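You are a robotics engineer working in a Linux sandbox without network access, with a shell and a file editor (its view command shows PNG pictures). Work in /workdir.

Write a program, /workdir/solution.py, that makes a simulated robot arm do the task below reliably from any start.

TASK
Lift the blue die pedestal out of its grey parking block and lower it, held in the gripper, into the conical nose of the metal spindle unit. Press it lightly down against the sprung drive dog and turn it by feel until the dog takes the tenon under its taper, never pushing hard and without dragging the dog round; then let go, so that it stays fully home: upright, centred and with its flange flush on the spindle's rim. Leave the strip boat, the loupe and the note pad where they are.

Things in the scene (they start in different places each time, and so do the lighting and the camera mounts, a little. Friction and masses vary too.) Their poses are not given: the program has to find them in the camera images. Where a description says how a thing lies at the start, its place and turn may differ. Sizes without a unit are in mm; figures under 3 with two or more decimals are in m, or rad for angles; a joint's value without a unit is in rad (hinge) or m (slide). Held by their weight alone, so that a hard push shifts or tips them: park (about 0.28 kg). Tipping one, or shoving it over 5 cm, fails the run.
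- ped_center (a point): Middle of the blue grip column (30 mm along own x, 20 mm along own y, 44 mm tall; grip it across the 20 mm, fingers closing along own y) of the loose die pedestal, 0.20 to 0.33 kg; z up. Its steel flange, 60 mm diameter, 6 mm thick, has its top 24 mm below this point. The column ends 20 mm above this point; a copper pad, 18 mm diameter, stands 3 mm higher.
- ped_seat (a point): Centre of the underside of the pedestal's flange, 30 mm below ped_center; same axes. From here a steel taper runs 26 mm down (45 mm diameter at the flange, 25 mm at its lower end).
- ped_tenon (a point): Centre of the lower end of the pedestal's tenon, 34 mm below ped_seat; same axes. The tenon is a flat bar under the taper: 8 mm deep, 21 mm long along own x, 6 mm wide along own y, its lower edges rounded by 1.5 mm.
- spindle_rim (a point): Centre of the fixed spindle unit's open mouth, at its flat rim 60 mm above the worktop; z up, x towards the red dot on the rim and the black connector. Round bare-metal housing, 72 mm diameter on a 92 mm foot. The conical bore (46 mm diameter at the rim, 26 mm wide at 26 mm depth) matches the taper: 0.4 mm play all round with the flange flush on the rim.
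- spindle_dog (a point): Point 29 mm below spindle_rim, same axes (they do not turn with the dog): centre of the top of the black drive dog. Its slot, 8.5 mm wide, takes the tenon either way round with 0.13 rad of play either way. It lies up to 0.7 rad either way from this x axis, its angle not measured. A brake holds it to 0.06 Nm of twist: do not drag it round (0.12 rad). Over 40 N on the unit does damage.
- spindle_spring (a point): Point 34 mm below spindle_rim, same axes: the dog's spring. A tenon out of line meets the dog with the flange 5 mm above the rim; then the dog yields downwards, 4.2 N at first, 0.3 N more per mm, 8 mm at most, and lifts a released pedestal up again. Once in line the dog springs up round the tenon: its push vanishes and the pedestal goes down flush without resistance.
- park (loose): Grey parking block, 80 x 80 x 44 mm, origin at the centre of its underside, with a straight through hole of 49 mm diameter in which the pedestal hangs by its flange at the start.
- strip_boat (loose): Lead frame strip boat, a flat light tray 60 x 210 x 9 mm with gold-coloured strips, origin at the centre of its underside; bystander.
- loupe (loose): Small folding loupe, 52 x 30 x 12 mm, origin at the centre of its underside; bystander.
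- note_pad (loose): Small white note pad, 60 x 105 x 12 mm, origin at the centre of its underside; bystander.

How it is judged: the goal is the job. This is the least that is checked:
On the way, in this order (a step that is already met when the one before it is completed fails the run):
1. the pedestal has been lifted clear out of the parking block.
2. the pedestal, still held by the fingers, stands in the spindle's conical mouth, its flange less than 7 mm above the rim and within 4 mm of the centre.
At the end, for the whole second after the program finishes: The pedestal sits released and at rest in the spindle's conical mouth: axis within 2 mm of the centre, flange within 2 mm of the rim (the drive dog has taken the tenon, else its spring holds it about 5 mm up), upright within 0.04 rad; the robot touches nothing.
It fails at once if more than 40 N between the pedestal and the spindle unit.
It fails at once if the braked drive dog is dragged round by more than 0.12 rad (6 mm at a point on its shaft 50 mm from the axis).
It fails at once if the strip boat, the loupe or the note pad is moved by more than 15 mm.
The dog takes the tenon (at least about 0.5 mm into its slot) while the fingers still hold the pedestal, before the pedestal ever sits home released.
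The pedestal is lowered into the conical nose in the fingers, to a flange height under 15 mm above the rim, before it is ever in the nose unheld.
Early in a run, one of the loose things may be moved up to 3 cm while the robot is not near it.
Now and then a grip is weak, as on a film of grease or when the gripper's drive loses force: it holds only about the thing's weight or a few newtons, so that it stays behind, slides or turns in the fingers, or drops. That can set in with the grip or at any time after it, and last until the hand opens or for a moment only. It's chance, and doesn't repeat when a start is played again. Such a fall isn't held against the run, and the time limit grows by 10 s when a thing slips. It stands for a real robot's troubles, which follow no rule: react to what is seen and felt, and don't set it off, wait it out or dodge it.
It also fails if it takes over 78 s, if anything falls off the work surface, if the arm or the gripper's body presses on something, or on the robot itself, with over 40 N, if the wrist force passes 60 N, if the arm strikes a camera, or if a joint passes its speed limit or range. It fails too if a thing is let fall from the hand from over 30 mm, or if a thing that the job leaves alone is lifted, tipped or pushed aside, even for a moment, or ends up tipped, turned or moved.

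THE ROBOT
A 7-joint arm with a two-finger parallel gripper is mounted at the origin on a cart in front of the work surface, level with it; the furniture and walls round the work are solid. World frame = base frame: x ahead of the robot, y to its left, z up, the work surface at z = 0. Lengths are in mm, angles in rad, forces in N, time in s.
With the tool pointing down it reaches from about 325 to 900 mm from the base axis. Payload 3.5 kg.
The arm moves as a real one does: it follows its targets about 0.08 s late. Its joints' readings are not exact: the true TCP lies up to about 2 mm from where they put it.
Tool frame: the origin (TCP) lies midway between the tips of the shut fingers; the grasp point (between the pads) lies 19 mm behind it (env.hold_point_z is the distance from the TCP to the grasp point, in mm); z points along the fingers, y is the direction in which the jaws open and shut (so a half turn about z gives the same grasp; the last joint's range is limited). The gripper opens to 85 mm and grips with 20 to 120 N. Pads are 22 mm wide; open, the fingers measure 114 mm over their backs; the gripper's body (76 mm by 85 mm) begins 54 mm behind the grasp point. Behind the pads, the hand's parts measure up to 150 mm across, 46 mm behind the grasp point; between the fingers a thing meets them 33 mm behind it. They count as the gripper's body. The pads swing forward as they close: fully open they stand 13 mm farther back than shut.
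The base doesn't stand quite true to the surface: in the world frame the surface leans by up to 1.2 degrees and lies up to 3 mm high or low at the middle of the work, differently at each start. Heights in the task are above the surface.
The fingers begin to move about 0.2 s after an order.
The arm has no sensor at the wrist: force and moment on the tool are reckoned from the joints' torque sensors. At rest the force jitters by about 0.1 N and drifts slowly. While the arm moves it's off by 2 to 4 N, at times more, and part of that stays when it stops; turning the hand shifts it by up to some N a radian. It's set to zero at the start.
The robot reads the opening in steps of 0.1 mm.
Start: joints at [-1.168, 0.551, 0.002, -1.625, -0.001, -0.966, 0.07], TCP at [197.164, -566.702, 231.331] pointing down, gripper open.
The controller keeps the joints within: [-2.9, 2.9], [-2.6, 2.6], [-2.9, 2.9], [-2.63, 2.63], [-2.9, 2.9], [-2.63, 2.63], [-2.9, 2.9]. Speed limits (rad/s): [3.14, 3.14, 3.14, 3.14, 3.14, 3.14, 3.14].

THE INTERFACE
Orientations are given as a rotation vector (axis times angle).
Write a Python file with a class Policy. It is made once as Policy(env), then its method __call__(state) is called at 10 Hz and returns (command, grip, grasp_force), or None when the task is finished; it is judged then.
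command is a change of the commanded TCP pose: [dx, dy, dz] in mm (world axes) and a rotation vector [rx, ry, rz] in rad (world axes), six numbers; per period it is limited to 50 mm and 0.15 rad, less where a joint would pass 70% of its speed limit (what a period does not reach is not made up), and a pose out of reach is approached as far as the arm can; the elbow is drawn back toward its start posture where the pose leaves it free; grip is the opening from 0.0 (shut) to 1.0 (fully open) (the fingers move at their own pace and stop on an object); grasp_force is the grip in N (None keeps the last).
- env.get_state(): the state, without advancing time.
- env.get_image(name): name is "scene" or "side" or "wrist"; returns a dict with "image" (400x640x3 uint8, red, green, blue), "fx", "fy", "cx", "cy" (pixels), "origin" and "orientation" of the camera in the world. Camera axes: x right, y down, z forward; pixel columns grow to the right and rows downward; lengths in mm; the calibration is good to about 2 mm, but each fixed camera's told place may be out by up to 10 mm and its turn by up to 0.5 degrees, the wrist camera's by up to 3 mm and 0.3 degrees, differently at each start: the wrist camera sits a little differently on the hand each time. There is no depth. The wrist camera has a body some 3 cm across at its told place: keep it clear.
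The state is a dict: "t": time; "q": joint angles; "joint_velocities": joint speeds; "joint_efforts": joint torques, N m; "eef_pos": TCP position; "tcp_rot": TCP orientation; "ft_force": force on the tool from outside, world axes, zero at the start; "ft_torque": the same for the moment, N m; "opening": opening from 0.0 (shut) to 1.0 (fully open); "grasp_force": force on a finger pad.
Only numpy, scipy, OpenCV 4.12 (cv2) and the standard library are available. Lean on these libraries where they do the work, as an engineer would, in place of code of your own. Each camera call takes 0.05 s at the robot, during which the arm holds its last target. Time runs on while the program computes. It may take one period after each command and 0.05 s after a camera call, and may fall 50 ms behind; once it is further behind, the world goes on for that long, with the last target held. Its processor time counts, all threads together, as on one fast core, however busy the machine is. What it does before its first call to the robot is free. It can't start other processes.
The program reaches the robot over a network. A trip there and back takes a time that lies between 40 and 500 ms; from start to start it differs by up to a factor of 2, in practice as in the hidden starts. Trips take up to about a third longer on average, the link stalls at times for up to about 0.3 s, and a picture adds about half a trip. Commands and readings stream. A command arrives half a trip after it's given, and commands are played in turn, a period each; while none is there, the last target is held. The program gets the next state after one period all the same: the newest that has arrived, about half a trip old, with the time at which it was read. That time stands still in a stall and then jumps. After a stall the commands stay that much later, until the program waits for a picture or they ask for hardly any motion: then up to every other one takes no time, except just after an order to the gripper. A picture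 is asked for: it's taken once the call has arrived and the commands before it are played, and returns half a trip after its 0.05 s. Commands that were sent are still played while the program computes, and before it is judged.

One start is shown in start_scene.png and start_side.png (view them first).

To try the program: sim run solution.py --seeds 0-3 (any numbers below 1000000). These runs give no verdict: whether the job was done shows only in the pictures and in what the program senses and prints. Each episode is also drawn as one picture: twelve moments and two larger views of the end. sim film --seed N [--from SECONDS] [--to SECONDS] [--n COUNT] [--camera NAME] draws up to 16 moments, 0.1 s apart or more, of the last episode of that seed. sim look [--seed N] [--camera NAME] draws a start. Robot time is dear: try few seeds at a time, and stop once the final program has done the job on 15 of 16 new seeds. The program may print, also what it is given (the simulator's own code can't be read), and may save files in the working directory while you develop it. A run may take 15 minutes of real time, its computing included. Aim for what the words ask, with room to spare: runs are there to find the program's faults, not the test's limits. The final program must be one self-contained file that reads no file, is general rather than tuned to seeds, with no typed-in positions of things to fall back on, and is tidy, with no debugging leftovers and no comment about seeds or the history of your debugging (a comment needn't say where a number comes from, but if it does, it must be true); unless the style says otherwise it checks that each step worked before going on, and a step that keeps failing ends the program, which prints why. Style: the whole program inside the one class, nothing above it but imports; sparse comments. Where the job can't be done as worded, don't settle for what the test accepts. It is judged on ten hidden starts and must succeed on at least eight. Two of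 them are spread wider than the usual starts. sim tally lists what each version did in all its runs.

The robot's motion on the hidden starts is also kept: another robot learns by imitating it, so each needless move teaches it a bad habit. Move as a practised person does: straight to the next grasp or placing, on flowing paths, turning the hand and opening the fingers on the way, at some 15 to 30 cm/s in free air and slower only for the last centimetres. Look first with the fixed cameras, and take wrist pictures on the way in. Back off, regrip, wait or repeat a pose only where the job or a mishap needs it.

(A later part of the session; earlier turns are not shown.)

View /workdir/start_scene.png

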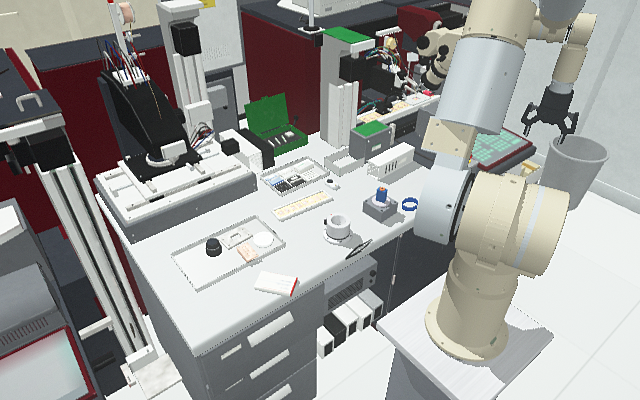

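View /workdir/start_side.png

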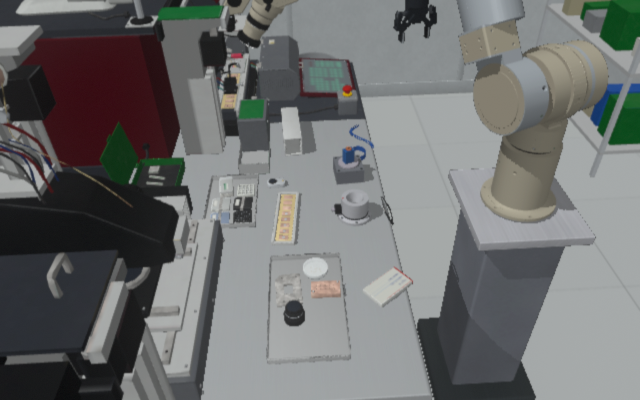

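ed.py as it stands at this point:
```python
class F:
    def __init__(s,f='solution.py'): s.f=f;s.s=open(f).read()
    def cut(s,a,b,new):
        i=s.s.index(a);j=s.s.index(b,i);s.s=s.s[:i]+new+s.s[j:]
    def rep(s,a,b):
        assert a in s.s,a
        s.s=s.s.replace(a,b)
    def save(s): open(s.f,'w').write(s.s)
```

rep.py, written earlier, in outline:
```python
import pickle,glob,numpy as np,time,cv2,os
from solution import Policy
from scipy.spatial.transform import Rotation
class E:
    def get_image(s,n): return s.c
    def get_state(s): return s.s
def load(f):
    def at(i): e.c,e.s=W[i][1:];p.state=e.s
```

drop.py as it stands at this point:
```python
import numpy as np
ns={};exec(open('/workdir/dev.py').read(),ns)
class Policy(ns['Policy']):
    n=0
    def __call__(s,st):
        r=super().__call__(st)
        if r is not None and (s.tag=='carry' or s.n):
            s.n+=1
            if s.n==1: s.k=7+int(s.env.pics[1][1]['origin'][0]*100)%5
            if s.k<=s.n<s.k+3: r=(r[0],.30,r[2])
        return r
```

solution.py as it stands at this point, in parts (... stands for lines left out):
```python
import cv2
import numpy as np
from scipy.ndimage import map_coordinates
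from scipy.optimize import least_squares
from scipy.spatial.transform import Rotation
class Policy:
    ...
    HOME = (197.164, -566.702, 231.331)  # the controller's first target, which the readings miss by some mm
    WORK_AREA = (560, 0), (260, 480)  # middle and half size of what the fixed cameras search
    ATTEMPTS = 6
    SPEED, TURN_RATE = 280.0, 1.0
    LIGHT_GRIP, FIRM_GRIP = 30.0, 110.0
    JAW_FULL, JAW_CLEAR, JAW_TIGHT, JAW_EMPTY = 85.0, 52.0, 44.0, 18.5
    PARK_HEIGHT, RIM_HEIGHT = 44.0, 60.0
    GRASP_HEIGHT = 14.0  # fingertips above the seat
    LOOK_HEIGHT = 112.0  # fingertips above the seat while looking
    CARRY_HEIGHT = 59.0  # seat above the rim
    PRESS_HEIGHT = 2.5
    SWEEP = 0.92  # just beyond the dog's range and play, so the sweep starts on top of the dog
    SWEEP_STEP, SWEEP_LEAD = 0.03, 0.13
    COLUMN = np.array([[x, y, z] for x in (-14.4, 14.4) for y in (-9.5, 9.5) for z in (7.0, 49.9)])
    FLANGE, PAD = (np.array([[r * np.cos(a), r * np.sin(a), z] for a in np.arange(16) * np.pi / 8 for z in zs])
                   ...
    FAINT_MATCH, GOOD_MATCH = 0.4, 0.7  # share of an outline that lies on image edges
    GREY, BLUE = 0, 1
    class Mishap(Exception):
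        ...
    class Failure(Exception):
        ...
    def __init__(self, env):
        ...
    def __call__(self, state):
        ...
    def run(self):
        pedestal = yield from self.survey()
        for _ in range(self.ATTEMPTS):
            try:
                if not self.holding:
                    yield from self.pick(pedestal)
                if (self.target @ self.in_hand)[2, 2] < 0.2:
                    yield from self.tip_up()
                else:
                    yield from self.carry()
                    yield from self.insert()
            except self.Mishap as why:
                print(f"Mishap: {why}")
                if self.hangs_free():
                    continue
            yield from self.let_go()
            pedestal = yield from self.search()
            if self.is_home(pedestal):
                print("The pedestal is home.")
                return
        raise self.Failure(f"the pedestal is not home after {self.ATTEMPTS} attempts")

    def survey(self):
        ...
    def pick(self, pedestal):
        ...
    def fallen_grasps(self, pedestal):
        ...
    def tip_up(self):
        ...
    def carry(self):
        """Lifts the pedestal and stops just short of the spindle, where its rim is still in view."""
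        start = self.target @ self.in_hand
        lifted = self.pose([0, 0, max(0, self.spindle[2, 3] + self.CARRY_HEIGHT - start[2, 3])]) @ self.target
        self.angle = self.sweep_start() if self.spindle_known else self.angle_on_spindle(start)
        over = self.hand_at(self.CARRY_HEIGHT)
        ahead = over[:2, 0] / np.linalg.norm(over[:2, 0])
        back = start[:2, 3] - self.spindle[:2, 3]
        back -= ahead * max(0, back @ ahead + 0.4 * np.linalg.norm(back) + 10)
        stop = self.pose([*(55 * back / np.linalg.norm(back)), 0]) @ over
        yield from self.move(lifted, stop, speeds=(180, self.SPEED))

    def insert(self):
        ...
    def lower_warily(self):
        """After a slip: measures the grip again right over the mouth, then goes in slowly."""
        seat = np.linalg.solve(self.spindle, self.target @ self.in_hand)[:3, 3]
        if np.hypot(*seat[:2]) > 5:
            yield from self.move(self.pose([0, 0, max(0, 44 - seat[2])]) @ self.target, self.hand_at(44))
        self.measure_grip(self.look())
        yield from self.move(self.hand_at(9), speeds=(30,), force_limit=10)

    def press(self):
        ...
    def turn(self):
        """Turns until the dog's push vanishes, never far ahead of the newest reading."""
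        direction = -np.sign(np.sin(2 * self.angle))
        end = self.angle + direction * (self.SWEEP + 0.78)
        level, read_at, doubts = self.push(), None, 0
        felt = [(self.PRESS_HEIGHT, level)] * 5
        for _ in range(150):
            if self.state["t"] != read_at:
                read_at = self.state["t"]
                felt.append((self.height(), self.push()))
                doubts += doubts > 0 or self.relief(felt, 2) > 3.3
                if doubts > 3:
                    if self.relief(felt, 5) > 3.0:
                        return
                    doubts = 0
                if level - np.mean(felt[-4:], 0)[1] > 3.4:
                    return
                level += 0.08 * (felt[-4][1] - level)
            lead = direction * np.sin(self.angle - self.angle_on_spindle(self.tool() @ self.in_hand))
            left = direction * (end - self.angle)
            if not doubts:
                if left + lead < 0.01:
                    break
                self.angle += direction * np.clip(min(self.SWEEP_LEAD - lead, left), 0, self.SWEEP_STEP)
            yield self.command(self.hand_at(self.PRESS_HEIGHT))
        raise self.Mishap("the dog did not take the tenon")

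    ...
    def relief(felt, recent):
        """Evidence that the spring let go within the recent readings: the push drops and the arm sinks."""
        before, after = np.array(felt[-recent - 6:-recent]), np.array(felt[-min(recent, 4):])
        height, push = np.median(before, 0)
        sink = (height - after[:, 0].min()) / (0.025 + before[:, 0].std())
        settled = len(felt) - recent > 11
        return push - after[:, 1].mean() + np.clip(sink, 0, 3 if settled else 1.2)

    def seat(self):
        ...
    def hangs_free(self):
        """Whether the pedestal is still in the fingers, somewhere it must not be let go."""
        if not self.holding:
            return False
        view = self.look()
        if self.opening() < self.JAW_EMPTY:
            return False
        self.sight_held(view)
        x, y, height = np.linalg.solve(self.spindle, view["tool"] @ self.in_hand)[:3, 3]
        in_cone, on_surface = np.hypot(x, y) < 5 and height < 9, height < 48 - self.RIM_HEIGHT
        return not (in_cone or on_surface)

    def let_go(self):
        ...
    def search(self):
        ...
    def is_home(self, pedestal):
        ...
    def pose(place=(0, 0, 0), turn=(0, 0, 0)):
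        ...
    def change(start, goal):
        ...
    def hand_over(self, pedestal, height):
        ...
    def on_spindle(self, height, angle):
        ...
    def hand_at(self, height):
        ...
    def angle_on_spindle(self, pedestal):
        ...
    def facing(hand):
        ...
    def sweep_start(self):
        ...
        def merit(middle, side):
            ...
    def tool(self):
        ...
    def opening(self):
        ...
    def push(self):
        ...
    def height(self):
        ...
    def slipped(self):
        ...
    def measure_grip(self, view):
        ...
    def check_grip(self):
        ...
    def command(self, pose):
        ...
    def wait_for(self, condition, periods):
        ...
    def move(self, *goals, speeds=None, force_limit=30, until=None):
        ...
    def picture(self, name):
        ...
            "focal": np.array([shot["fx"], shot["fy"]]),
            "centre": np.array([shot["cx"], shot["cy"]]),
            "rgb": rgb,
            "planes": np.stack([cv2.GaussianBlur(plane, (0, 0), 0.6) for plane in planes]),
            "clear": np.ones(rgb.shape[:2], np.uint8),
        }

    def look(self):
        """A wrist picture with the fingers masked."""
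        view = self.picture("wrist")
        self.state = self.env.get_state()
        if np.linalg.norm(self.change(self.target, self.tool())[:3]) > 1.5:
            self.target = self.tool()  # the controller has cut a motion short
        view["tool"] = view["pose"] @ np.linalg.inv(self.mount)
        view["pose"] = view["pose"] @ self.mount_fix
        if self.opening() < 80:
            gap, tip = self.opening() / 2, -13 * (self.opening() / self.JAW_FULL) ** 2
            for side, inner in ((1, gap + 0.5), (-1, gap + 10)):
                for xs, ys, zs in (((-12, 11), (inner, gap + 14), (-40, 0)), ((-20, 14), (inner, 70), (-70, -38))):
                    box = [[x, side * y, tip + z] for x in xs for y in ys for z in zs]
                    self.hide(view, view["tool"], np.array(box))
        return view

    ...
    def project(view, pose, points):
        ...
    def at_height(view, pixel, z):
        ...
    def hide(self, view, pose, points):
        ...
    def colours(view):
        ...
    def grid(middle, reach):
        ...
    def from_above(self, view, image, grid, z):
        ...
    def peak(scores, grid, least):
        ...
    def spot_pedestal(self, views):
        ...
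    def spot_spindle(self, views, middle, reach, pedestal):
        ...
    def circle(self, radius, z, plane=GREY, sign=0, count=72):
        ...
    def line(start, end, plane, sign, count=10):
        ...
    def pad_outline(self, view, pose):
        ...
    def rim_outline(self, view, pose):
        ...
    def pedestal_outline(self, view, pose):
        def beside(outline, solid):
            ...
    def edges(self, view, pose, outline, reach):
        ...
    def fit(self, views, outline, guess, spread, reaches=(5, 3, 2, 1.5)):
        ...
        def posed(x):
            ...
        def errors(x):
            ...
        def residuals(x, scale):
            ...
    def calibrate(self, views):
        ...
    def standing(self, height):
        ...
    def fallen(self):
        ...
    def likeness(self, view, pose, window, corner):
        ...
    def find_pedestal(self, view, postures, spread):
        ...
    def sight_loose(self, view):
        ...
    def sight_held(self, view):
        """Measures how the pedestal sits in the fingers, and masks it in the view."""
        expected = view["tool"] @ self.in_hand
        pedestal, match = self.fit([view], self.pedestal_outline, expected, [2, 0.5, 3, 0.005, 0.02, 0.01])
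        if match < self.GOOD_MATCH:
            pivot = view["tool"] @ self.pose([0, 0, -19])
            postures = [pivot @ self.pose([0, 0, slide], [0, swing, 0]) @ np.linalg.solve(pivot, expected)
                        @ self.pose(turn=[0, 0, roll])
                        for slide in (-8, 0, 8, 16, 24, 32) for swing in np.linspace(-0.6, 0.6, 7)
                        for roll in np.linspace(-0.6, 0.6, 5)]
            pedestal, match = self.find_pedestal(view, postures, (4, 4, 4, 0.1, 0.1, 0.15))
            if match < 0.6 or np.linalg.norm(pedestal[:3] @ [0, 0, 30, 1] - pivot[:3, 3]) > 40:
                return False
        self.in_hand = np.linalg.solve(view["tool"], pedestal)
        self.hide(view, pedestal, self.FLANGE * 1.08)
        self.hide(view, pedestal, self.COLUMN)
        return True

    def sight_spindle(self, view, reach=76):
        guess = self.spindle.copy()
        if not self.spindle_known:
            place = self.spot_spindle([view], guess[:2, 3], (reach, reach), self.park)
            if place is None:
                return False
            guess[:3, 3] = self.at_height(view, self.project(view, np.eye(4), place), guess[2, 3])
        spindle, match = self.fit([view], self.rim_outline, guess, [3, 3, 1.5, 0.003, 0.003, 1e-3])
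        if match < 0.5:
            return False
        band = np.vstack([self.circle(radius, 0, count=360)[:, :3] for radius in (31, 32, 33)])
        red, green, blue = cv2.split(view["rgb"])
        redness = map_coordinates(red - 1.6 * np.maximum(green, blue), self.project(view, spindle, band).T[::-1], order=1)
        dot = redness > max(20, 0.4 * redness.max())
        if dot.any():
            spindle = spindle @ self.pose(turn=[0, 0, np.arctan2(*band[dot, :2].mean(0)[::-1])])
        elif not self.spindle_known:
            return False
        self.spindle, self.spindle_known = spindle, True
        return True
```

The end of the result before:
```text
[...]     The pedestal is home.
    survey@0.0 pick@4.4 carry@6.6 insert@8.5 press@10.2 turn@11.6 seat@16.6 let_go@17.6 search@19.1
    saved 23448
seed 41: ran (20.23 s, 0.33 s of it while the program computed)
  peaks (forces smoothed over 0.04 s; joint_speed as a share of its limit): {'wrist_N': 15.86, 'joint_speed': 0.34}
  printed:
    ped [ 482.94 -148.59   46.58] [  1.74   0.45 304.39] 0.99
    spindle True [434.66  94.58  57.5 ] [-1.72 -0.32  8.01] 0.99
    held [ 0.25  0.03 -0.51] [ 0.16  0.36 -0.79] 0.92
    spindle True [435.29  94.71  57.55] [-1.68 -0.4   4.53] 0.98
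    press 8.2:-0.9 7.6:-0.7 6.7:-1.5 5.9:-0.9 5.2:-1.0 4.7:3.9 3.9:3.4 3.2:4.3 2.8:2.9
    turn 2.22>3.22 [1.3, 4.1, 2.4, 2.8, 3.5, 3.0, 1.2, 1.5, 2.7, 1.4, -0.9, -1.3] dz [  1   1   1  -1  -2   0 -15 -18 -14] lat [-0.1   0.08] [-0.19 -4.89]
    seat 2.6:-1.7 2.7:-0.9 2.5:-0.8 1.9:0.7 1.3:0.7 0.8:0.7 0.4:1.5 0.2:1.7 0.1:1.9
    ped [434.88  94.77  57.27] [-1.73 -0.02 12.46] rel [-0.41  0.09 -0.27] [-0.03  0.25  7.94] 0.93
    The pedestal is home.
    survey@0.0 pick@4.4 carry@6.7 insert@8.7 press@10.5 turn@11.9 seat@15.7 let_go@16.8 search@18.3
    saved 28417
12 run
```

```bash
cd /workdir; python3 - <<'E'
from ed import F
f=F()
f.rep('''        if np.linalg.norm(self.change(self.target, self.tool())[:3]) > 1.5:
            self.target = self.tool()  # the controller has cut a motion short
''','''        if settled and np.linalg.norm(self.change(self.target, self.tool())[:3]) > 1.5:
            self.target = self.tool()  # the controller has cut a motion short
''')
f.rep("def look(self):","def look(self, settled=True):")
f.rep("self.measure_grip(self.look())\n        yield from self.move(self.hand_at(9)","self.measure_grip(self.look(settled=False))\n        yield from self.move(self.hand_at(9)")
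f.rep('''        if not self.holding:
            return False
        view = self.look()
        if self.opening() < self.JAW_EMPTY:
            return False
''','''        if not self.holding or self.opening() < self.JAW_EMPTY:
            return False
        view = self.look(settled=False)
''')
f.rep("self.circle(radius, 0, count=360)","self.circle(radius, 1, count=360)")
f.rep("pivot[:3, 3]) > 40","pivot[:3, 3]) > 50")
f.rep('''        yield from self.move(lifted, stop, speeds=(180, self.SPEED))
''','''        sound = not self.slipped()

        def slipping_early():
            return sound and self.slipped() and np.hypot(*self.change(lifted, self.target)[:2]) < 30

        yield from self.move(lifted, stop, speeds=(180, self.SPEED), until=slipping_early)
        if slipping_early():
            yield from self.put_back(start)

    def put_back(self, place):
        view = self.look(settled=False)
        self.measure_grip(view)
        height = (view["tool"] @ self.in_hand)[2, 3] - place[2, 3]
        if height > 3:
            down = place @ np.linalg.inv(self.in_hand)
            yield from self.move(self.pose([0, 0, height]) @ down, down, speeds=(100, 50), force_limit=10)
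        raise self.Mishap("the grip is weak")
''')
f.rep('''                doubts += doubts > 0 or self.relief(felt, 2) > 3.3
                if doubts > 3:
                    if self.relief(felt, 5) > 3.0:
                        return
''','''                if doubts or sum(self.relief(felt, 2)) > 3.2:
                    doubts += 1
                if doubts > 3:
                    drop, sink = self.relief(felt, 5)
                    if drop > 1.3 and drop + sink > 3.2:
                        return
''')
f.rep("(0.025 + before","(0.035 + before")
f.rep("return push - after[:, 1].mean() + np.clip(","return push - after[:, 1].mean(), np.clip(")
f.rep("within the recent readings: the push drops and the arm sinks.","lately: how far the push dropped, and how clearly the arm sank.")
f.save()
E
cat > chk.py <<'E'
from rep import *
import sys
fs=sorted(glob.glob('d/r*'),key=os.path.getmtime);T=[]
for f in fs:
    d,p,at,W=load(f);S=d['spindle'];log=d['log']
    idx=[i for i,l in enumerate(log) if l[0]=='turn']
    if not idx: continue
    idx=[i for i in idx if all(log[j][0]=='turn' for j in range(i,idx[-1]))]
    L=[];t=None
    for l in log[idx[0]:idx[-1]+3]:
        if l[1]['t']!=t: L.append((l[3],l[1]['ft_force'][2]))
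        t=l[1]['t']
    felt=[(2.5,L[0][1])]*5;s1=[];s2=[]
    for l in L:
        felt.append(l);s1.append(sum(p.relief(felt,2)));s2.append(p.relief(felt,5) if len(felt)>6 else (0,0))
    s1=np.array(s1);s2=np.array(s2);print(f,'false max %.1f'%max(s1[:-6],default=0),'stage1',s1[-7:].round(1),'stage2',s2[-2].round(1))
    a=[l[4] for l in log if l[0]=='seat'][-1];r=[]
    for i in (len(W)-2,):
        at(i);v=p.look();g=np.dstack(np.meshgrid(np.linspace(-16,16,240),np.linspace(16,-16,240),[0.]))
        im=cv2.remap(v['rgb'].mean(2),p.project(v,S@p.pose([0,0,-28]),g).astype(np.float32),None,cv2.INTER_CUBIC)
        lo,hi=np.percentile(im[75:165,75:165],(2,85));im=cv2.cvtColor(((im-lo)/(hi-lo)*200).clip(0,255).astype(np.uint8),cv2.COLOR_GRAY2BGR)
        for da,c in((0,(0,255,0)),):
          for o in(-3,3):
            u=np.array([np.cos(a),-np.sin(a)]);n=np.array([u[1],-u[0]]);cv2.line(im,tuple((120+o*7.5*n-79*u).astype(int)),tuple((120+o*7.5*n+79*u).astype(int)),c,1,cv2.LINE_AA)
        cv2.putText(im,f[3:-4],(0,14),0,.5,(0,0,255));T.append(cv2.resize(im,(320,320)))
T+=[T[0]*0]*(-len(T)%6);cv2.imwrite('w.png',np.vstack([np.hstack(T[i:i+6]) for i in range(0,len(T),6)]))
E
python3 chk.py
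```

View /workdir/w.png

```text
d/r30121.pkl false max 3.5 stage1 [-1.3  0.6  2.3  5.8  6.5  5.1  3.1] stage2 [3.4 3. ]
d/r28461.pkl false max 2.1 stage1 [-1.7 -0.4  0.9  5.6  8.3  7.6  6.4] stage2 [4.4 3. ]
d/r26883.pkl false max 2.1 stage1 [2.1 2.8 1.6 5.7 6.9 6.  4.6] stage2 [3.5 3. ]
d/r27298.pkl false max 2.0 stage1 [-0.6  0.6  5.8  7.4  7.5  5.7  2.5] stage2 [4.5 3. ]
d/r27770.pkl false max 3.2 stage1 [1.8 2.  1.  2.3 6.2 6.9 5.4] stage2 [2.7 3. ]
d/r26583.pkl false max 1.1 stage1 [1.1 1.5 1.9 4.  6.9 5.4 4.2] stage2 [3.5 1.2]
d/r24747.pkl false max 1.8 stage1 [0.1 0.4 0.9 3.1 6.8 7.  5.4] stage2 [3.5 3. ]
d/r27138.pkl false max 1.2 stage1 [-0.1  0.5  2.   3.4  5.2  5.5  3.4] stage2 [3.5 0.4]
d/r27856.pkl false max 1.8 stage1 [-0.3 -0.5  4.8  7.5  6.9  5.7  2.6] stage2 [4.3 3. ]
d/r28417.pkl false max 2.2 stage1 [2.2 1.3 3.5 5.5 5.1 4.4 2.7] stage2 [3.3 3. ]
d/r23448.pkl false max 2.7 stage1 [2.7 0.9 3.9 6.1 6.  5.4 4. ] stage2 [3.5 3. ]
d/r26770.pkl false max 1.6 stage1 [0.5 1.8 3.  2.  0.4 4.9 7.6] stage2 [1.3 3. ]
```

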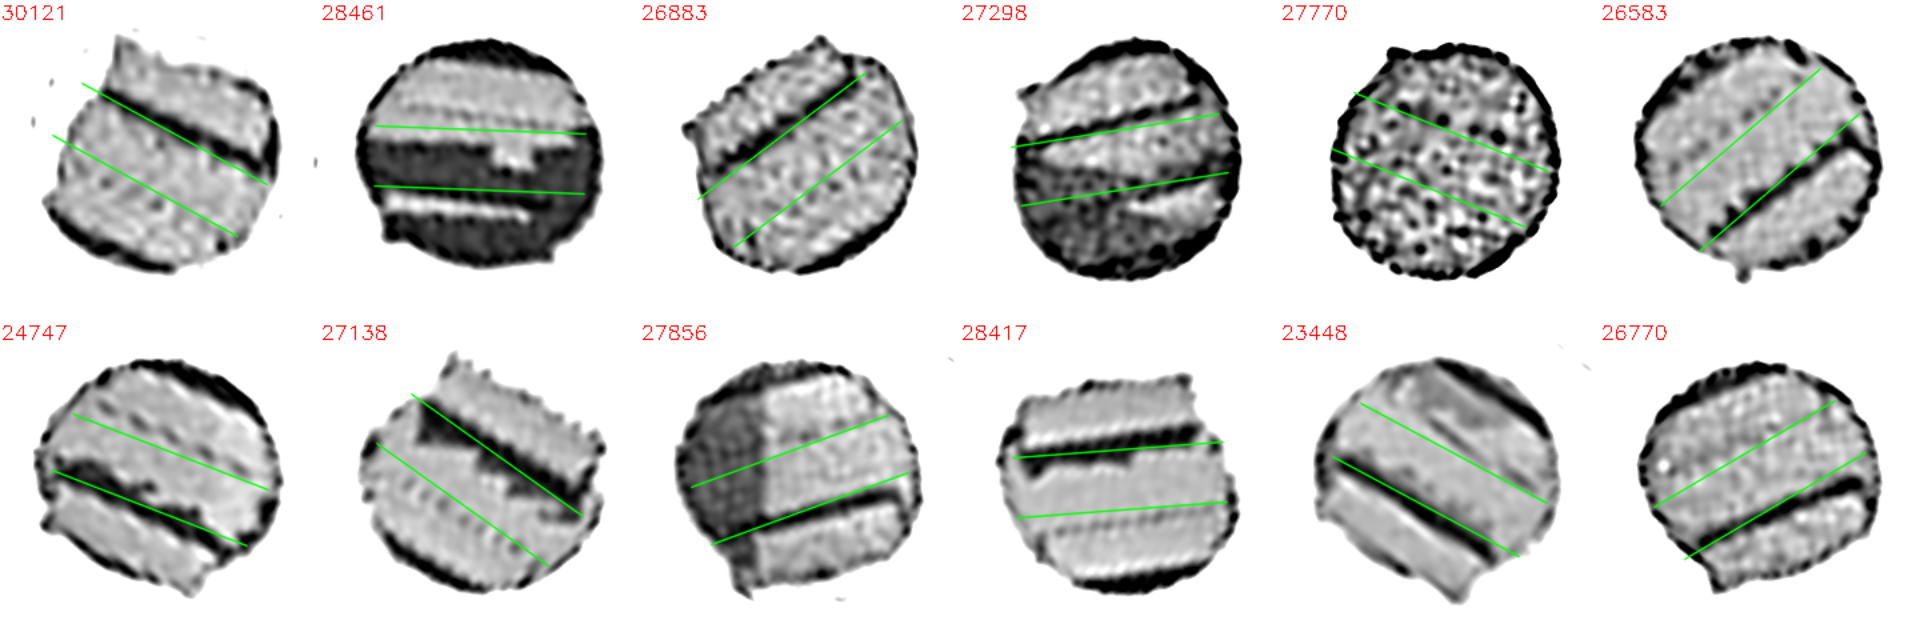

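```bash
cd /workdir; cat > sag.py <<'E'
import numpy as np
ns={};exec(open('/workdir/dev.py').read(),ns)
class Policy(ns['Policy']):
    n=0
    def __call__(s,st):
        if s.tag=='carry' or s.n:
            s.n+=1
            if s.n==1: s.k={28461:4,30121:13,26883:26,27298:23}[int(abs(s.env.pics[1][1]['origin'][0])*100)];print('sag at',s.k)
            if s.n==s.k: st=dict(st,grasp_force=18.)
        return super().__call__(st)
E
sim run sag.py --seeds 30-33 | grep -v 'saved\|drawn'; cat solution.py | sed -n 1,330p
```

```text
seed 30: ran (35.13 s, 0.28 s of it while the program computed)
  peaks (forces smoothed over 0.04 s; joint_speed as a share of its limit): {'wrist_N': 18.64, 'joint_speed': 0.37}
  printed:
    ped [483.58  89.3   38.99] [-0.78 -1.85  6.3 ] 0.98
    spindle True [453.08 -76.16  54.71] [-0.74 -1.85  5.13] 0.99
    sag at 4
    held [-0.45 -0.13 -0.43] [-0.16 -0.03 -0.27] 0.94
      WEAK carry [31, 32, 32, 31, 18, 30, 109, 109, 109, 109, 109, 109, 109, 109]
    Mishap: the grip is weak
    held [-0.06 -0.01 -0.25] [-0.04 -0.   -0.29] 0.94
    ped [484.31  90.15  38.96] [-0.84 -1.79  5.55] rel [ 39.42 164.61 -15.27] [-0.09  0.05  0.42] 0.95
    held [-0.2   0.03 -0.43] [-0.02 -0.12 -0.23] 0.96
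    spindle True [453.15 -76.67  55.67] [-0.72 -1.85  4.76] 1.00
    press 8.1:-2.5 7.3:-2.3 6.5:-1.9 5.7:-2.3 5.0:2.2 4.5:1.6 3.8:2.1 3.1:2.6 2.7:2.6
    turn 0.92>0.76 [3.2, 2.6, 2.6, 1.6, 1.0, 1.0, -0.4, 0.3, 0.8] dz [ 6  0  1 10 12 12 -9  0 16] lat [0.18 0.05] [-1.7   0.68]
    seat 2.4:2.3 2.5:2.4 2.5:2.2 2.1:2.1 1.5:2.2 1.0:2.5 0.5:2.6 0.3:3.6 0.2:4.9
    ped [455.11 -77.41  61.37] [ 4.02 -0.03 82.31] rel [ 2.02 -0.88  5.65] [ 5.83  0.79 77.56] 0.87
    held [-0.75  0.05 -0.92] [ 0.1  -0.68 -0.58] 0.91
    spindle True [453.55 -76.62  55.92] [-0.77 -1.87  5.47] 0.95
    press 8.1:-1.5 7.1:-2.0 6.4:-2.8 5.7:-3.1 5.0:-0.5 4.5:2.8 3.8:3.3 3.1:2.0 2.7:2.6
    turn 0.92>-0.07 [2.4, 1.8, 2.6, 1.8, 2.1, 0.7, 1.0, 0.7, 2.3, 0.5, -1.6, -3.1] dz [ -3  -2   0   1  -1   0  -1 -25 -25] lat [-0.3   0.27] [-0.58  1.1 ]
    seat 2.3:-2.7 2.3:-3.5 2.2:-3.0 2.1:-3.2 1.7:-3.8 1.2:-4.3
    ped [453.75 -76.26  55.79] [  0.74   1.94 311.4 ] rel [ 0.22  0.35 -0.13] [  0.13   0.01 305.94] 0.94
    The pedestal is home.
    survey@0.0 pick@4.5 carry@6.7 let_go@8.7 search@10.2 pick@10.6 carry@12.8 insert@14.9 press@16.5 turn@17.8 seat@18.7 let_go@19.8 search@21.4 pick@21.8 carry@23.9 insert@25.0 press@26.6 turn@27.9 seat@31.4 let_go@32.0 search@33.4
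seed 31: ran (20.18 s, 0.48 s of it while the program computed)
  peaks (forces smoothed over 0.04 s; joint_speed as a share of its limit): {'wrist_N': 11.51, 'joint_speed': 0.26}
  printed:
    ped [ 501.28 -334.97   38.83] [ -0.52   2.22 312.97] 0.97
    spindle False [542.88  38.84  57.59] [ -0.52   2.22 312.97] 0.00
    sag at 13
      WEAK carry [32, 32, 32, 32, 31, 31, 31, 31, 31, 31, 31, 31, 31, 18, 31, 109, 109, 109, 109, 109, 109, 109, 109]
    held [ 0.6   0.02 -0.73] [ 0.08  0.18 -1.66] 0.93
    spindle True [543.69  45.87  58.05] [ 0.47 -2.2  -1.76] 1.00
    held [-0.11  0.12  0.26] [ 0.1 -0.2 -0.7] 0.91
    press 7.3:-2.9 6.7:-2.5 6.1:-1.8 5.3:-1.0 4.8:2.7 4.1:1.2 3.4:3.2 2.8:3.2 2.5:3.6
    turn 2.22>2.64 [1.0, 3.9, 1.0, 2.0, 1.9, 0.7, 0.8, -0.5, 0.3, -1.2, -1.3, -2.2] dz [  6   3   0   2   3   2  -1 -24 -37] lat [-0.43  0.04] [-2.61  0.9 ]
    seat 2.5:-4.0 2.4:-3.8 2.6:-5.0 2.2:-4.8 1.4:-3.5 0.8:-3.8 0.4:-4.1 0.2:-4.1 0.1:-2.7
    ped [543.84  46.98  55.95] [ -2.5    3.01 260.63] rel [ 0.08  1.1  -2.11] [ -1.     1.33 262.42] 0.85
    The pedestal is home.
    survey@0.0 pick@3.5 carry@5.9 insert@8.2 press@12.2 turn@13.7 seat@15.4 let_go@16.5 search@18.1
seed 32: ran (20.05 s, 0.26 s of it while the program computed)
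  peaks (forces smoothed over 0.04 s; joint_speed as a share of its limit): {'wrist_N': 10.29, 'joint_speed': 0.21}
  printed:
    ped [ 432.18 -149.44   40.76] [ 0.12 -1.06 18.61] 0.97
    spindle False [634.06 105.21  59.63] [ 0.12 -1.06 18.61] 0.00
    sag at 26
    held [-0.59  0.03  0.3 ] [ 0.06 -0.02 -0.54] 0.89
    spindle True [634.84 100.32  59.75] [  0.39  -0.99 -10.19] 0.99
    held [ 0.09 -0.04  0.05] [0.02 0.06 0.17] 0.92
    press 7.6:-2.0 6.8:-1.8 6.1:-2.6 5.4:-3.0 4.7:-2.0 4.4:1.8 3.8:1.8 3.2:1.9 2.8:3.2
    turn 0.92>0.65 [2.6, 2.7, 2.7, 3.2, 2.0, 2.1, 2.4, 2.9, 2.6, -1.2, -3.2, -0.8] dz [  7  11   0  -6   1   4 -48 -62 -48] lat [-0.44  0.22] [1.05 1.81]
    seat 2.2:-3.6 1.9:-3.1 1.6:-2.2 1.3:-2.5 1.1:-2.6 0.8:-1.3 0.4:-2.1 0.1:-1.0 -0.2:1.3
      WEAK insert [33, 33, 33, 33, 33, 18, 33, 33, 109, 109, 109, 109, 109, 109, 110, 110, 110, 110, 110, 110, 110, 110, 110, 110, 110, 110, 110, 110, 110, 110, 110, 110, 110, 110, 110, 110, 110, 110, 110, 110, 110, 110, 110, 110, 110, 110, 110, 110, 110, 110, 110, 110, 110, 110, 110, 110, 110, 110, 110, 110, 110, 110, 110, 110, 110, 110, 110, 110, 110, 110, 110, 110]
    ped [634.63 100.61  59.38] [-0.19 -1.02 53.26] rel [-0.25  0.27 -0.37] [ 0.08  0.01 63.45] 0.89
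    The pedestal is home.
    survey@0.0 pick@4.2 carry@6.6 insert@8.7 press@12.9 turn@14.3 seat@15.5 let_go@16.7 search@18.2
seed 33: ran (21.99 s, 0.27 s of it while the program computed)
  peaks (forces smoothed over 0.04 s; joint_speed as a share of its limit): {'wrist_N': 10.39, 'joint_speed': 0.17}
  printed:
    ped [536.61  26.49  40.25] [-0.04  1.03 11.1 ] 0.95
    spindle True [ 524.8  -151.59   56.45] [-0.07  1.09 17.5 ] 1.00
    sag at 23
    held [-0.56 -0.16 -0.16] [-0.07  0.02 -0.01] 0.93
    spindle True [ 525.39 -151.87   57.43] [-0.09  1.12 18.38] 0.99
    held [ 0.01 -0.04 -0.09] [0.   0.08 0.08] 0.93
    press 7.3:-1.3 6.6:-1.0 5.9:-1.1 5.2:-2.4 4.9:1.4 4.1:2.6 3.3:1.8 2.8:1.8 2.7:1.5
    turn -0.92>0.16 [2.3, 0.6, 1.8, 0.6, 1.2, 1.4, -0.0, -0.3, 1.4, -1.3, -2.5, -2.6] dz [  0   0   1   1   2   2 -11 -30 -28] lat [-0.23  0.21] [-1.38 -1.41]
    seat 2.7:-1.5 2.5:-2.3 1.9:-1.6 1.3:-3.4 0.8:-1.9 0.3:-1.6 0.2:-1.6 0.1:-1.1 0.1:0.5
      WEAK insert [31, 31, 31, 18, 31, 31, 109, 109, 109, 109, 109, 109, 109, 109, 109, 109, 109, 109, 109, 109, 109, 109, 109, 109, 109, 109, 109, 109, 109, 109, 109, 109, 109, 109, 109, 109, 109, 109, 110, 110, 110, 110, 110, 110, 110, 110, 110, 110, 110, 110, 110, 110, 110, 110, 110, 110, 110, 110, 110, 110, 110, 110, 110, 110, 110, 110, 110, 110, 110, 110, 110, 110, 110, 110, 110, 110, 110, 110, 110, 110, 110, 110, 110, 110, 110, 110, 110, 110, 110, 110, 110, 110, 110]
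    ped [ 525.74 -151.31   57.02] [ 0.55  1.18 34.08] rel [ 0.45  0.48 -0.41] [ 0.46  0.06 15.7 ] 0.88
    The pedestal is home.
    survey@0.0 pick@4.5 carry@6.8 insert@8.8 press@12.3 turn@13.7 seat@17.6 let_go@18.7 search@20.2
4 run
import cv2
import numpy as np
from scipy.ndimage import map_coordinates
from scipy.optimize import least_squares
from scipy.spatial.transform import Rotation


class Policy:
    """Carries the die pedestal into the spindle and turns it by feel until the dog takes it.

    Poses are 4x4 matrices in mm. The pedestal's frame is at its seat, the spindle's at its rim.
    """

    HOME = (197.164, -566.702, 231.331)  # the controller's first target, which the readings miss by some mm
    WORK_AREA = (560, 0), (260, 480)  # middle and half size of what the fixed cameras search
    ATTEMPTS = 6
    SPEED, TURN_RATE = 280.0, 1.0
    LIGHT_GRIP, FIRM_GRIP = 30.0, 110.0
    JAW_FULL, JAW_CLEAR, JAW_TIGHT, JAW_EMPTY = 85.0, 52.0, 44.0, 18.5
    PARK_HEIGHT, RIM_HEIGHT = 44.0, 60.0
    GRASP_HEIGHT = 14.0  # fingertips above the seat
    LOOK_HEIGHT = 112.0  # fingertips above the seat while looking
    CARRY_HEIGHT = 59.0  # seat above the rim
    PRESS_HEIGHT = 2.5
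    SWEEP = 0.92  # just beyond the dog's range and play, so the sweep starts on top of the dog
    SWEEP_STEP, SWEEP_LEAD = 0.03, 0.13
    COLUMN = np.array([[x, y, z] for x in (-14.4, 14.4) for y in (-9.5, 9.5) for z in (7.0, 49.9)])
    FLANGE, PAD = (np.array([[r * np.cos(a), r * np.sin(a), z] for a in np.arange(16) * np.pi / 8 for z in zs])
                   for r, zs in ((30, (0, 6)), (9, (50, 53))))
    FAINT_MATCH, GOOD_MATCH = 0.4, 0.7  # share of an outline that lies on image edges
    GREY, BLUE = 0, 1

    class Mishap(Exception):
        """A step went wrong in a way that a new grasp may mend."""

    class Failure(Exception):
        """The job cannot go on."""

    def __init__(self, env):
        self.env = env
        self.state = None
        self.target = None
        self.jaw = self.JAW_FULL
        self.grip_force = self.LIGHT_GRIP
        self.holding = False
        self.in_hand = None
        self.angle = 0.0
        self.park = None
        self.mount = None
        self.spindle = None
        self.spindle_known = False
        self.mount_fix = np.eye(4)
        self.script = self.run()

    def __call__(self, state):
        self.state = state
        if self.holding and state["grasp_force"] < 0.8 * self.LIGHT_GRIP:
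            self.grip_force = self.FIRM_GRIP  # the pads' force sags as a grip begins to slip
        try:
            return next(self.script, None)
        except self.Failure as why:
            print(f"Stopped: {why}")
            return None

    # ---- the job

    def run(self):
        pedestal = yield from self.survey()
        for _ in range(self.ATTEMPTS):
            try:
                if not self.holding:
                    yield from self.pick(pedestal)
                if (self.target @ self.in_hand)[2, 2] < 0.2:
                    yield from self.tip_up()
                else:
                    yield from self.carry()
                    yield from self.insert()
            except self.Mishap as why:
                print(f"Mishap: {why}")
                if self.hangs_free():
                    continue
            yield from self.let_go()
            pedestal = yield from self.search()
            if self.is_home(pedestal):
                print("The pedestal is home.")
                return
        raise self.Failure(f"the pedestal is not home after {self.ATTEMPTS} attempts")

    def survey(self):
        """Finds both things in the fixed cameras, then looks closely from above the pedestal."""
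        hand = self.tool()
        self.target = self.hand_over(self.pose(self.HOME, [0, 0, np.arctan2(hand[1, 0], hand[0, 0])]), 0)
        first = self.picture("wrist")
        self.mount = np.linalg.solve(hand, first["pose"])
        for _ in range(3):
            fixed = [self.picture(name) for name in ("scene", "side")]
            place = self.spot_pedestal(fixed)
            rim = None if place is None else self.spot_spindle(fixed, *self.WORK_AREA, place)
            if rim is not None:
                break
        else:
            raise self.Failure("the fixed cameras do not show the pedestal and the spindle")
        self.spindle = self.pose(rim)
        towards = (rim - place) * [1, 1, 0]
        place += towards * np.clip(1 - 200 / np.linalg.norm(towards), 0, 0.15)
        yield from self.move(self.hand_over(self.pose(place), self.LOOK_HEIGHT))
        view = self.look()
        self.calibrate([first, view])
        pedestal, match = self.find_pedestal(view, self.standing(self.PARK_HEIGHT), (5, 5, 4, 0.015, 0.015, 0.3))
        if match < self.GOOD_MATCH:
            raise self.Failure("the wrist camera does not show the pedestal in its block")
        self.park = pedestal[:3, 3]
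        # Both stand on the same leaning surface.
        offset = np.linalg.solve(pedestal, [*rim, 1])
        self.spindle = pedestal @ self.pose([*offset[:2], self.RIM_HEIGHT - self.PARK_HEIGHT])
        self.sight_spindle(view)
        return pedestal

    def pick(self, pedestal):
        if pedestal[2, 2] > 0.9:
            grasps = [self.hand_over(pedestal @ self.pose(turn=[0, 0, turn]), self.GRASP_HEIGHT) for turn in (0, np.pi)]
            self.jaw, approach, speed = self.JAW_CLEAR, 75, 150
        else:
            grasps = self.fallen_grasps(pedestal)
            self.jaw, approach, speed = self.JAW_TIGHT, 60, 25
        grasp = max(grasps, key=self.facing)
        self.in_hand = np.linalg.solve(grasp, pedestal)
        yield from self.move(grasp @ self.pose([0, 0, -approach]), grasp, speeds=(200, speed), force_limit=12)
        self.jaw = 0.0
        yield from self.wait_for(lambda: self.state["grasp_force"] > 0.8 * self.LIGHT_GRIP or self.opening() < 20, 20)
        yield self.command(self.target)
        self.holding = True
        self.check_grip()

    def fallen_grasps(self, pedestal):
        """Grasps on a lying column: jaws nearly level, the hand leaning a little towards its axis."""
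        level = np.arctan2(pedestal[2, 1], pedestal[2, 0])
        to_face = (np.pi / 4 - level) % (np.pi / 2) - np.pi / 4
        lean = np.arccos(pedestal[2, 2])
        column = pedestal @ self.pose([0, 0, 35], [0, 0, level + np.clip(to_face, -0.25, 0.25)])
        grasp = self.hand_over(column @ self.pose(turn=[0, lean - min(lean / 2, 0.47), 0]), -14)
        tips = np.array([[x, y, z, 1] for x in (-11, 11) for y, z in ((-29, -3), (29, -3), (-17, 0), (17, 0))])
        lowest = np.linalg.solve(self.spindle, grasp @ tips.T)[2].min() + self.RIM_HEIGHT
        grasp = grasp @ self.pose([0, 0, min(0, lowest - 5)])
        return grasp, grasp @ self.pose(turn=[0, 0, np.pi])

    def tip_up(self):
        """Rocks a pedestal that lies column down over its flange, so that the column points upwards."""
        pedestal = self.target @ self.in_hand
        hinge = np.cross(pedestal[:3, 2], [0, 0, 1])
        turn = hinge / np.linalg.norm(hinge) * (np.arccos(pedestal[2, 2]) - 1.05)
        about_seat = self.pose(pedestal[:3, 3], turn) @ self.pose(-pedestal[:3, 3]) @ self.target
        yield from self.move(self.pose([0, 0, 15]) @ self.target, self.pose([0, 0, 15]) @ about_seat,
                             about_seat, speeds=(60, 60, 30), force_limit=15)

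    def carry(self):
        """Lifts the pedestal and stops just short of the spindle, where its rim is still in view."""
        start = self.target @ self.in_hand
        lifted = self.pose([0, 0, max(0, self.spindle[2, 3] + self.CARRY_HEIGHT - start[2, 3])]) @ self.target
        self.angle = self.sweep_start() if self.spindle_known else self.angle_on_spindle(start)
        over = self.hand_at(self.CARRY_HEIGHT)
        ahead = over[:2, 0] / np.linalg.norm(over[:2, 0])
        back = start[:2, 3] - self.spindle[:2, 3]
        back -= ahead * max(0, back @ ahead + 0.4 * np.linalg.norm(back) + 10)
        stop = self.pose([*(55 * back / np.linalg.norm(back)), 0]) @ over
        sound = not self.slipped()

        def slipping_early():
            return sound and self.slipped() and np.hypot(*self.change(lifted, self.target)[:2]) < 30

        yield from self.move(lifted, stop, speeds=(180, self.SPEED), until=slipping_early)
        if slipping_early():
            yield from self.put_back(start)

    def put_back(self, place):
        view = self.look(settled=False)
        self.measure_grip(view)
        height = (view["tool"] @ self.in_hand)[2, 3] - place[2, 3]
        if height > 3:
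            down = place @ np.linalg.inv(self.in_hand)
            yield from self.move(self.pose([0, 0, height]) @ down, down, speeds=(100, 50), force_limit=10)
        raise self.Mishap("the grip is weak")

    def insert(self):
        view, believed = self.look(), self.in_hand
        self.measure_grip(view)
        if not self.sight_spindle(view) and not self.spindle_known:
            yield from self.move(self.pose([-40, 0, 100]) @ self.target)
            if not self.sight_spindle(self.look(), reach=300):
                raise self.Failure("the wrist camera does not show the spindle's rim and red dot")
            raise self.Mishap("the spindle was not where it was expected")
        self.angle = self.sweep_start()
        if np.linalg.norm(self.in_hand[:3, 3] - believed[:3, 3]) > 6:
            self.grip_force = self.FIRM_GRIP
        if not self.slipped():
            yield from self.move(self.hand_at(44), self.hand_at(9), speeds=(200, 110), force_limit=12, until=self.slipped)
        if self.slipped():
            yield from self.lower_warily()
        if (yield from self.press()):
            if self.in_hand[2, 2] > -0.99 or abs(self.in_hand[1, 1]) < 0.99 or self.in_hand[2, 3] > 30:
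                print("The grip is askew: setting the pedestal on the dog to grasp it again.")
                return
            yield from self.turn()
        yield from self.seat()

    def lower_warily(self):
        """After a slip: measures the grip again right over the mouth, then goes in slowly."""
        seat = np.linalg.solve(self.spindle, self.target @ self.in_hand)[:3, 3]
        if np.hypot(*seat[:2]) > 5:
            yield from self.move(self.pose([0, 0, max(0, 44 - seat[2])]) @ self.target, self.hand_at(44))
        self.measure_grip(self.look(settled=False))
        yield from self.move(self.hand_at(9), speeds=(30,), force_limit=10)

    def press(self):
        """Presses the tenon on to the dog; returns whether it pushes back."""
        felt, free = [], self.push()
        for height in self.PRESS_HEIGHT + np.r_[np.linspace(5.7, 0.8, 8), 0.3, 0.1, np.zeros(12)]:
            yield self.command(self.hand_at(height))
            felt.append((self.height(), self.push()))
            heights, pushes = np.array(felt).T
            above_dog = (heights > 4.8) & (heights < 11)
            if above_dog.any():
                free = np.percentile(pushes[above_dog], 25)
            if pushes[-1] - min(free, pushes[0]) > 12:
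                raise self.Mishap("the pedestal met something hard before the dog")
            if (heights < self.PRESS_HEIGHT + 0.8).sum() >= 3:
                break
        self.check_grip()
        return pushes[-3:].mean() - free > 1.2

    def turn(self):
        """Turns until the dog's push vanishes, never far ahead of the newest reading."""
        direction = -np.sign(np.sin(2 * self.angle))
        end = self.angle + direction * (self.SWEEP + 0.78)
        level, read_at, doubts = self.push(), None, 0
        felt = [(self.PRESS_HEIGHT, level)] * 5
        for _ in range(150):
            if self.state["t"] != read_at:
                read_at = self.state["t"]
                felt.append((self.height(), self.push()))
                if doubts or sum(self.relief(felt, 2)) > 3.2:
                    doubts += 1
                if doubts > 3:
                    drop, sink = self.relief(felt, 5)
                    if drop > 1.3 and drop + sink > 3.2:
                        return
                    doubts = 0
                if level - np.mean(felt[-4:], 0)[1] > 3.4:
                    return
                level += 0.08 * (felt[-4][1] - level)
            lead = direction * np.sin(self.angle - self.angle_on_spindle(self.tool() @ self.in_hand))
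            left = direction * (end - self.angle)
            if not doubts:
                if left + lead < 0.01:
                    break
                self.angle += direction * np.clip(min(self.SWEEP_LEAD - lead, left), 0, self.SWEEP_STEP)
            yield self.command(self.hand_at(self.PRESS_HEIGHT))
        raise self.Mishap("the dog did not take the tenon")

    @staticmethod
    def relief(felt, recent):
        """Evidence that the spring let go lately: how far the push dropped, and how clearly the arm sank."""
        before, after = np.array(felt[-recent - 6:-recent]), np.array(felt[-min(recent, 4):])
        height, push = np.median(before, 0)
        sink = (height - after[:, 0].min()) / (0.035 + before[:, 0].std())
        settled = len(felt) - recent > 11
        return push - after[:, 1].mean(), np.clip(sink, 0, 3 if settled else 1.2)

    def seat(self):
        """Lowers the flange until the rim is felt."""
        pushes = []
        for height in [*np.linspace(self.PRESS_HEIGHT, 0.5, 5)[1:], *np.arange(0.3, -5, -0.2)]:
            yield self.command(self.hand_at(height))
            pushes.append(self.push())
            if len(pushes) > 4 and pushes[-1] - np.median(pushes[2:]) > 3.5:
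                return
        raise self.Mishap("the flange did not meet the rim")

    def hangs_free(self):
        """Whether the pedestal is still in the fingers, somewhere it must not be let go."""
        if not self.holding or self.opening() < self.JAW_EMPTY:
            return False
        view = self.look(settled=False)
        self.sight_held(view)
        x, y, height = np.linalg.solve(self.spindle, view["tool"] @ self.in_hand)[:3, 3]
        in_cone, on_surface = np.hypot(x, y) < 5 and height < 9, height < 48 - self.RIM_HEIGHT
        return not (in_cone or on_surface)

    def let_go(self):
        self.holding, self.jaw, self.grip_force = False, self.JAW_CLEAR, self.LIGHT_GRIP
        yield self.command(self.target @ self.pose([0, 0, -0.4]))
        yield from self.wait_for(lambda: self.opening() > 40 or 20 < self.opening() and self.state["grasp_force"] < 1, 15)
        rise = max(10, self.spindle[2, 3] + 100 - self.target[2, 3])
        yield from self.move(self.target @ self.pose([0, 0, rise / self.target[2, 2]]), speeds=(200,))

    def search(self):
        """Finds the released pedestal: under the hand as a rule, else from higher up and then closely."""
        here = self.target[:3, 3] * [1, 1, 0]
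        for place in (None, here - [40, 0, 0], self.park * [1, 1, 0], here - [150, 0, 0], here + [100, 0, 0]):
            if place is not None:
                yield from self.move(self.hand_over(self.pose(place), 200))
            pedestal, match = self.sight_loose(self.look())
            if match < self.FAINT_MATCH:
                continue
            if match < self.GOOD_MATCH or pedestal[2, 2] < 0.9 or np.linalg.norm(self.change(pedestal, self.target)[:3]) > 150:
                x, y, z = pedestal[:3] @ [0, 0, 50, 1]
                yield from self.move(self.hand_over(self.pose([x - 50, y, max(z, 70)]), 60))
                pedestal, match = self.sight_loose(self.look())
            if match >= self.GOOD_MATCH:
                return pedestal
        raise self.Failure("the pedestal is out of sight")

    def is_home(self, pedestal):
        seat = np.linalg.solve(self.spindle, pedestal)
        return np.hypot(*seat[:2, 3]) < 2 and seat[2, 3] < 2 and np.hypot(*seat[:2, 2]) < 0.04

    # ---- geometry

    @staticmethod
    def pose(place=(0, 0, 0), turn=(0, 0, 0)):
        pose = np.eye(4)
        pose[:3, :3] = cv2.Rodrigues(np.array(turn, float))[0]
        pose[:3, 3] = place
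        return pose

    @staticmethod
    def change(start, goal):
        turn = Rotation.from_matrix(goal[:3, :3] @ start[:3, :3].T).as_rotvec()
        return np.r_[goal[:3, 3] - start[:3, 3], turn]
```

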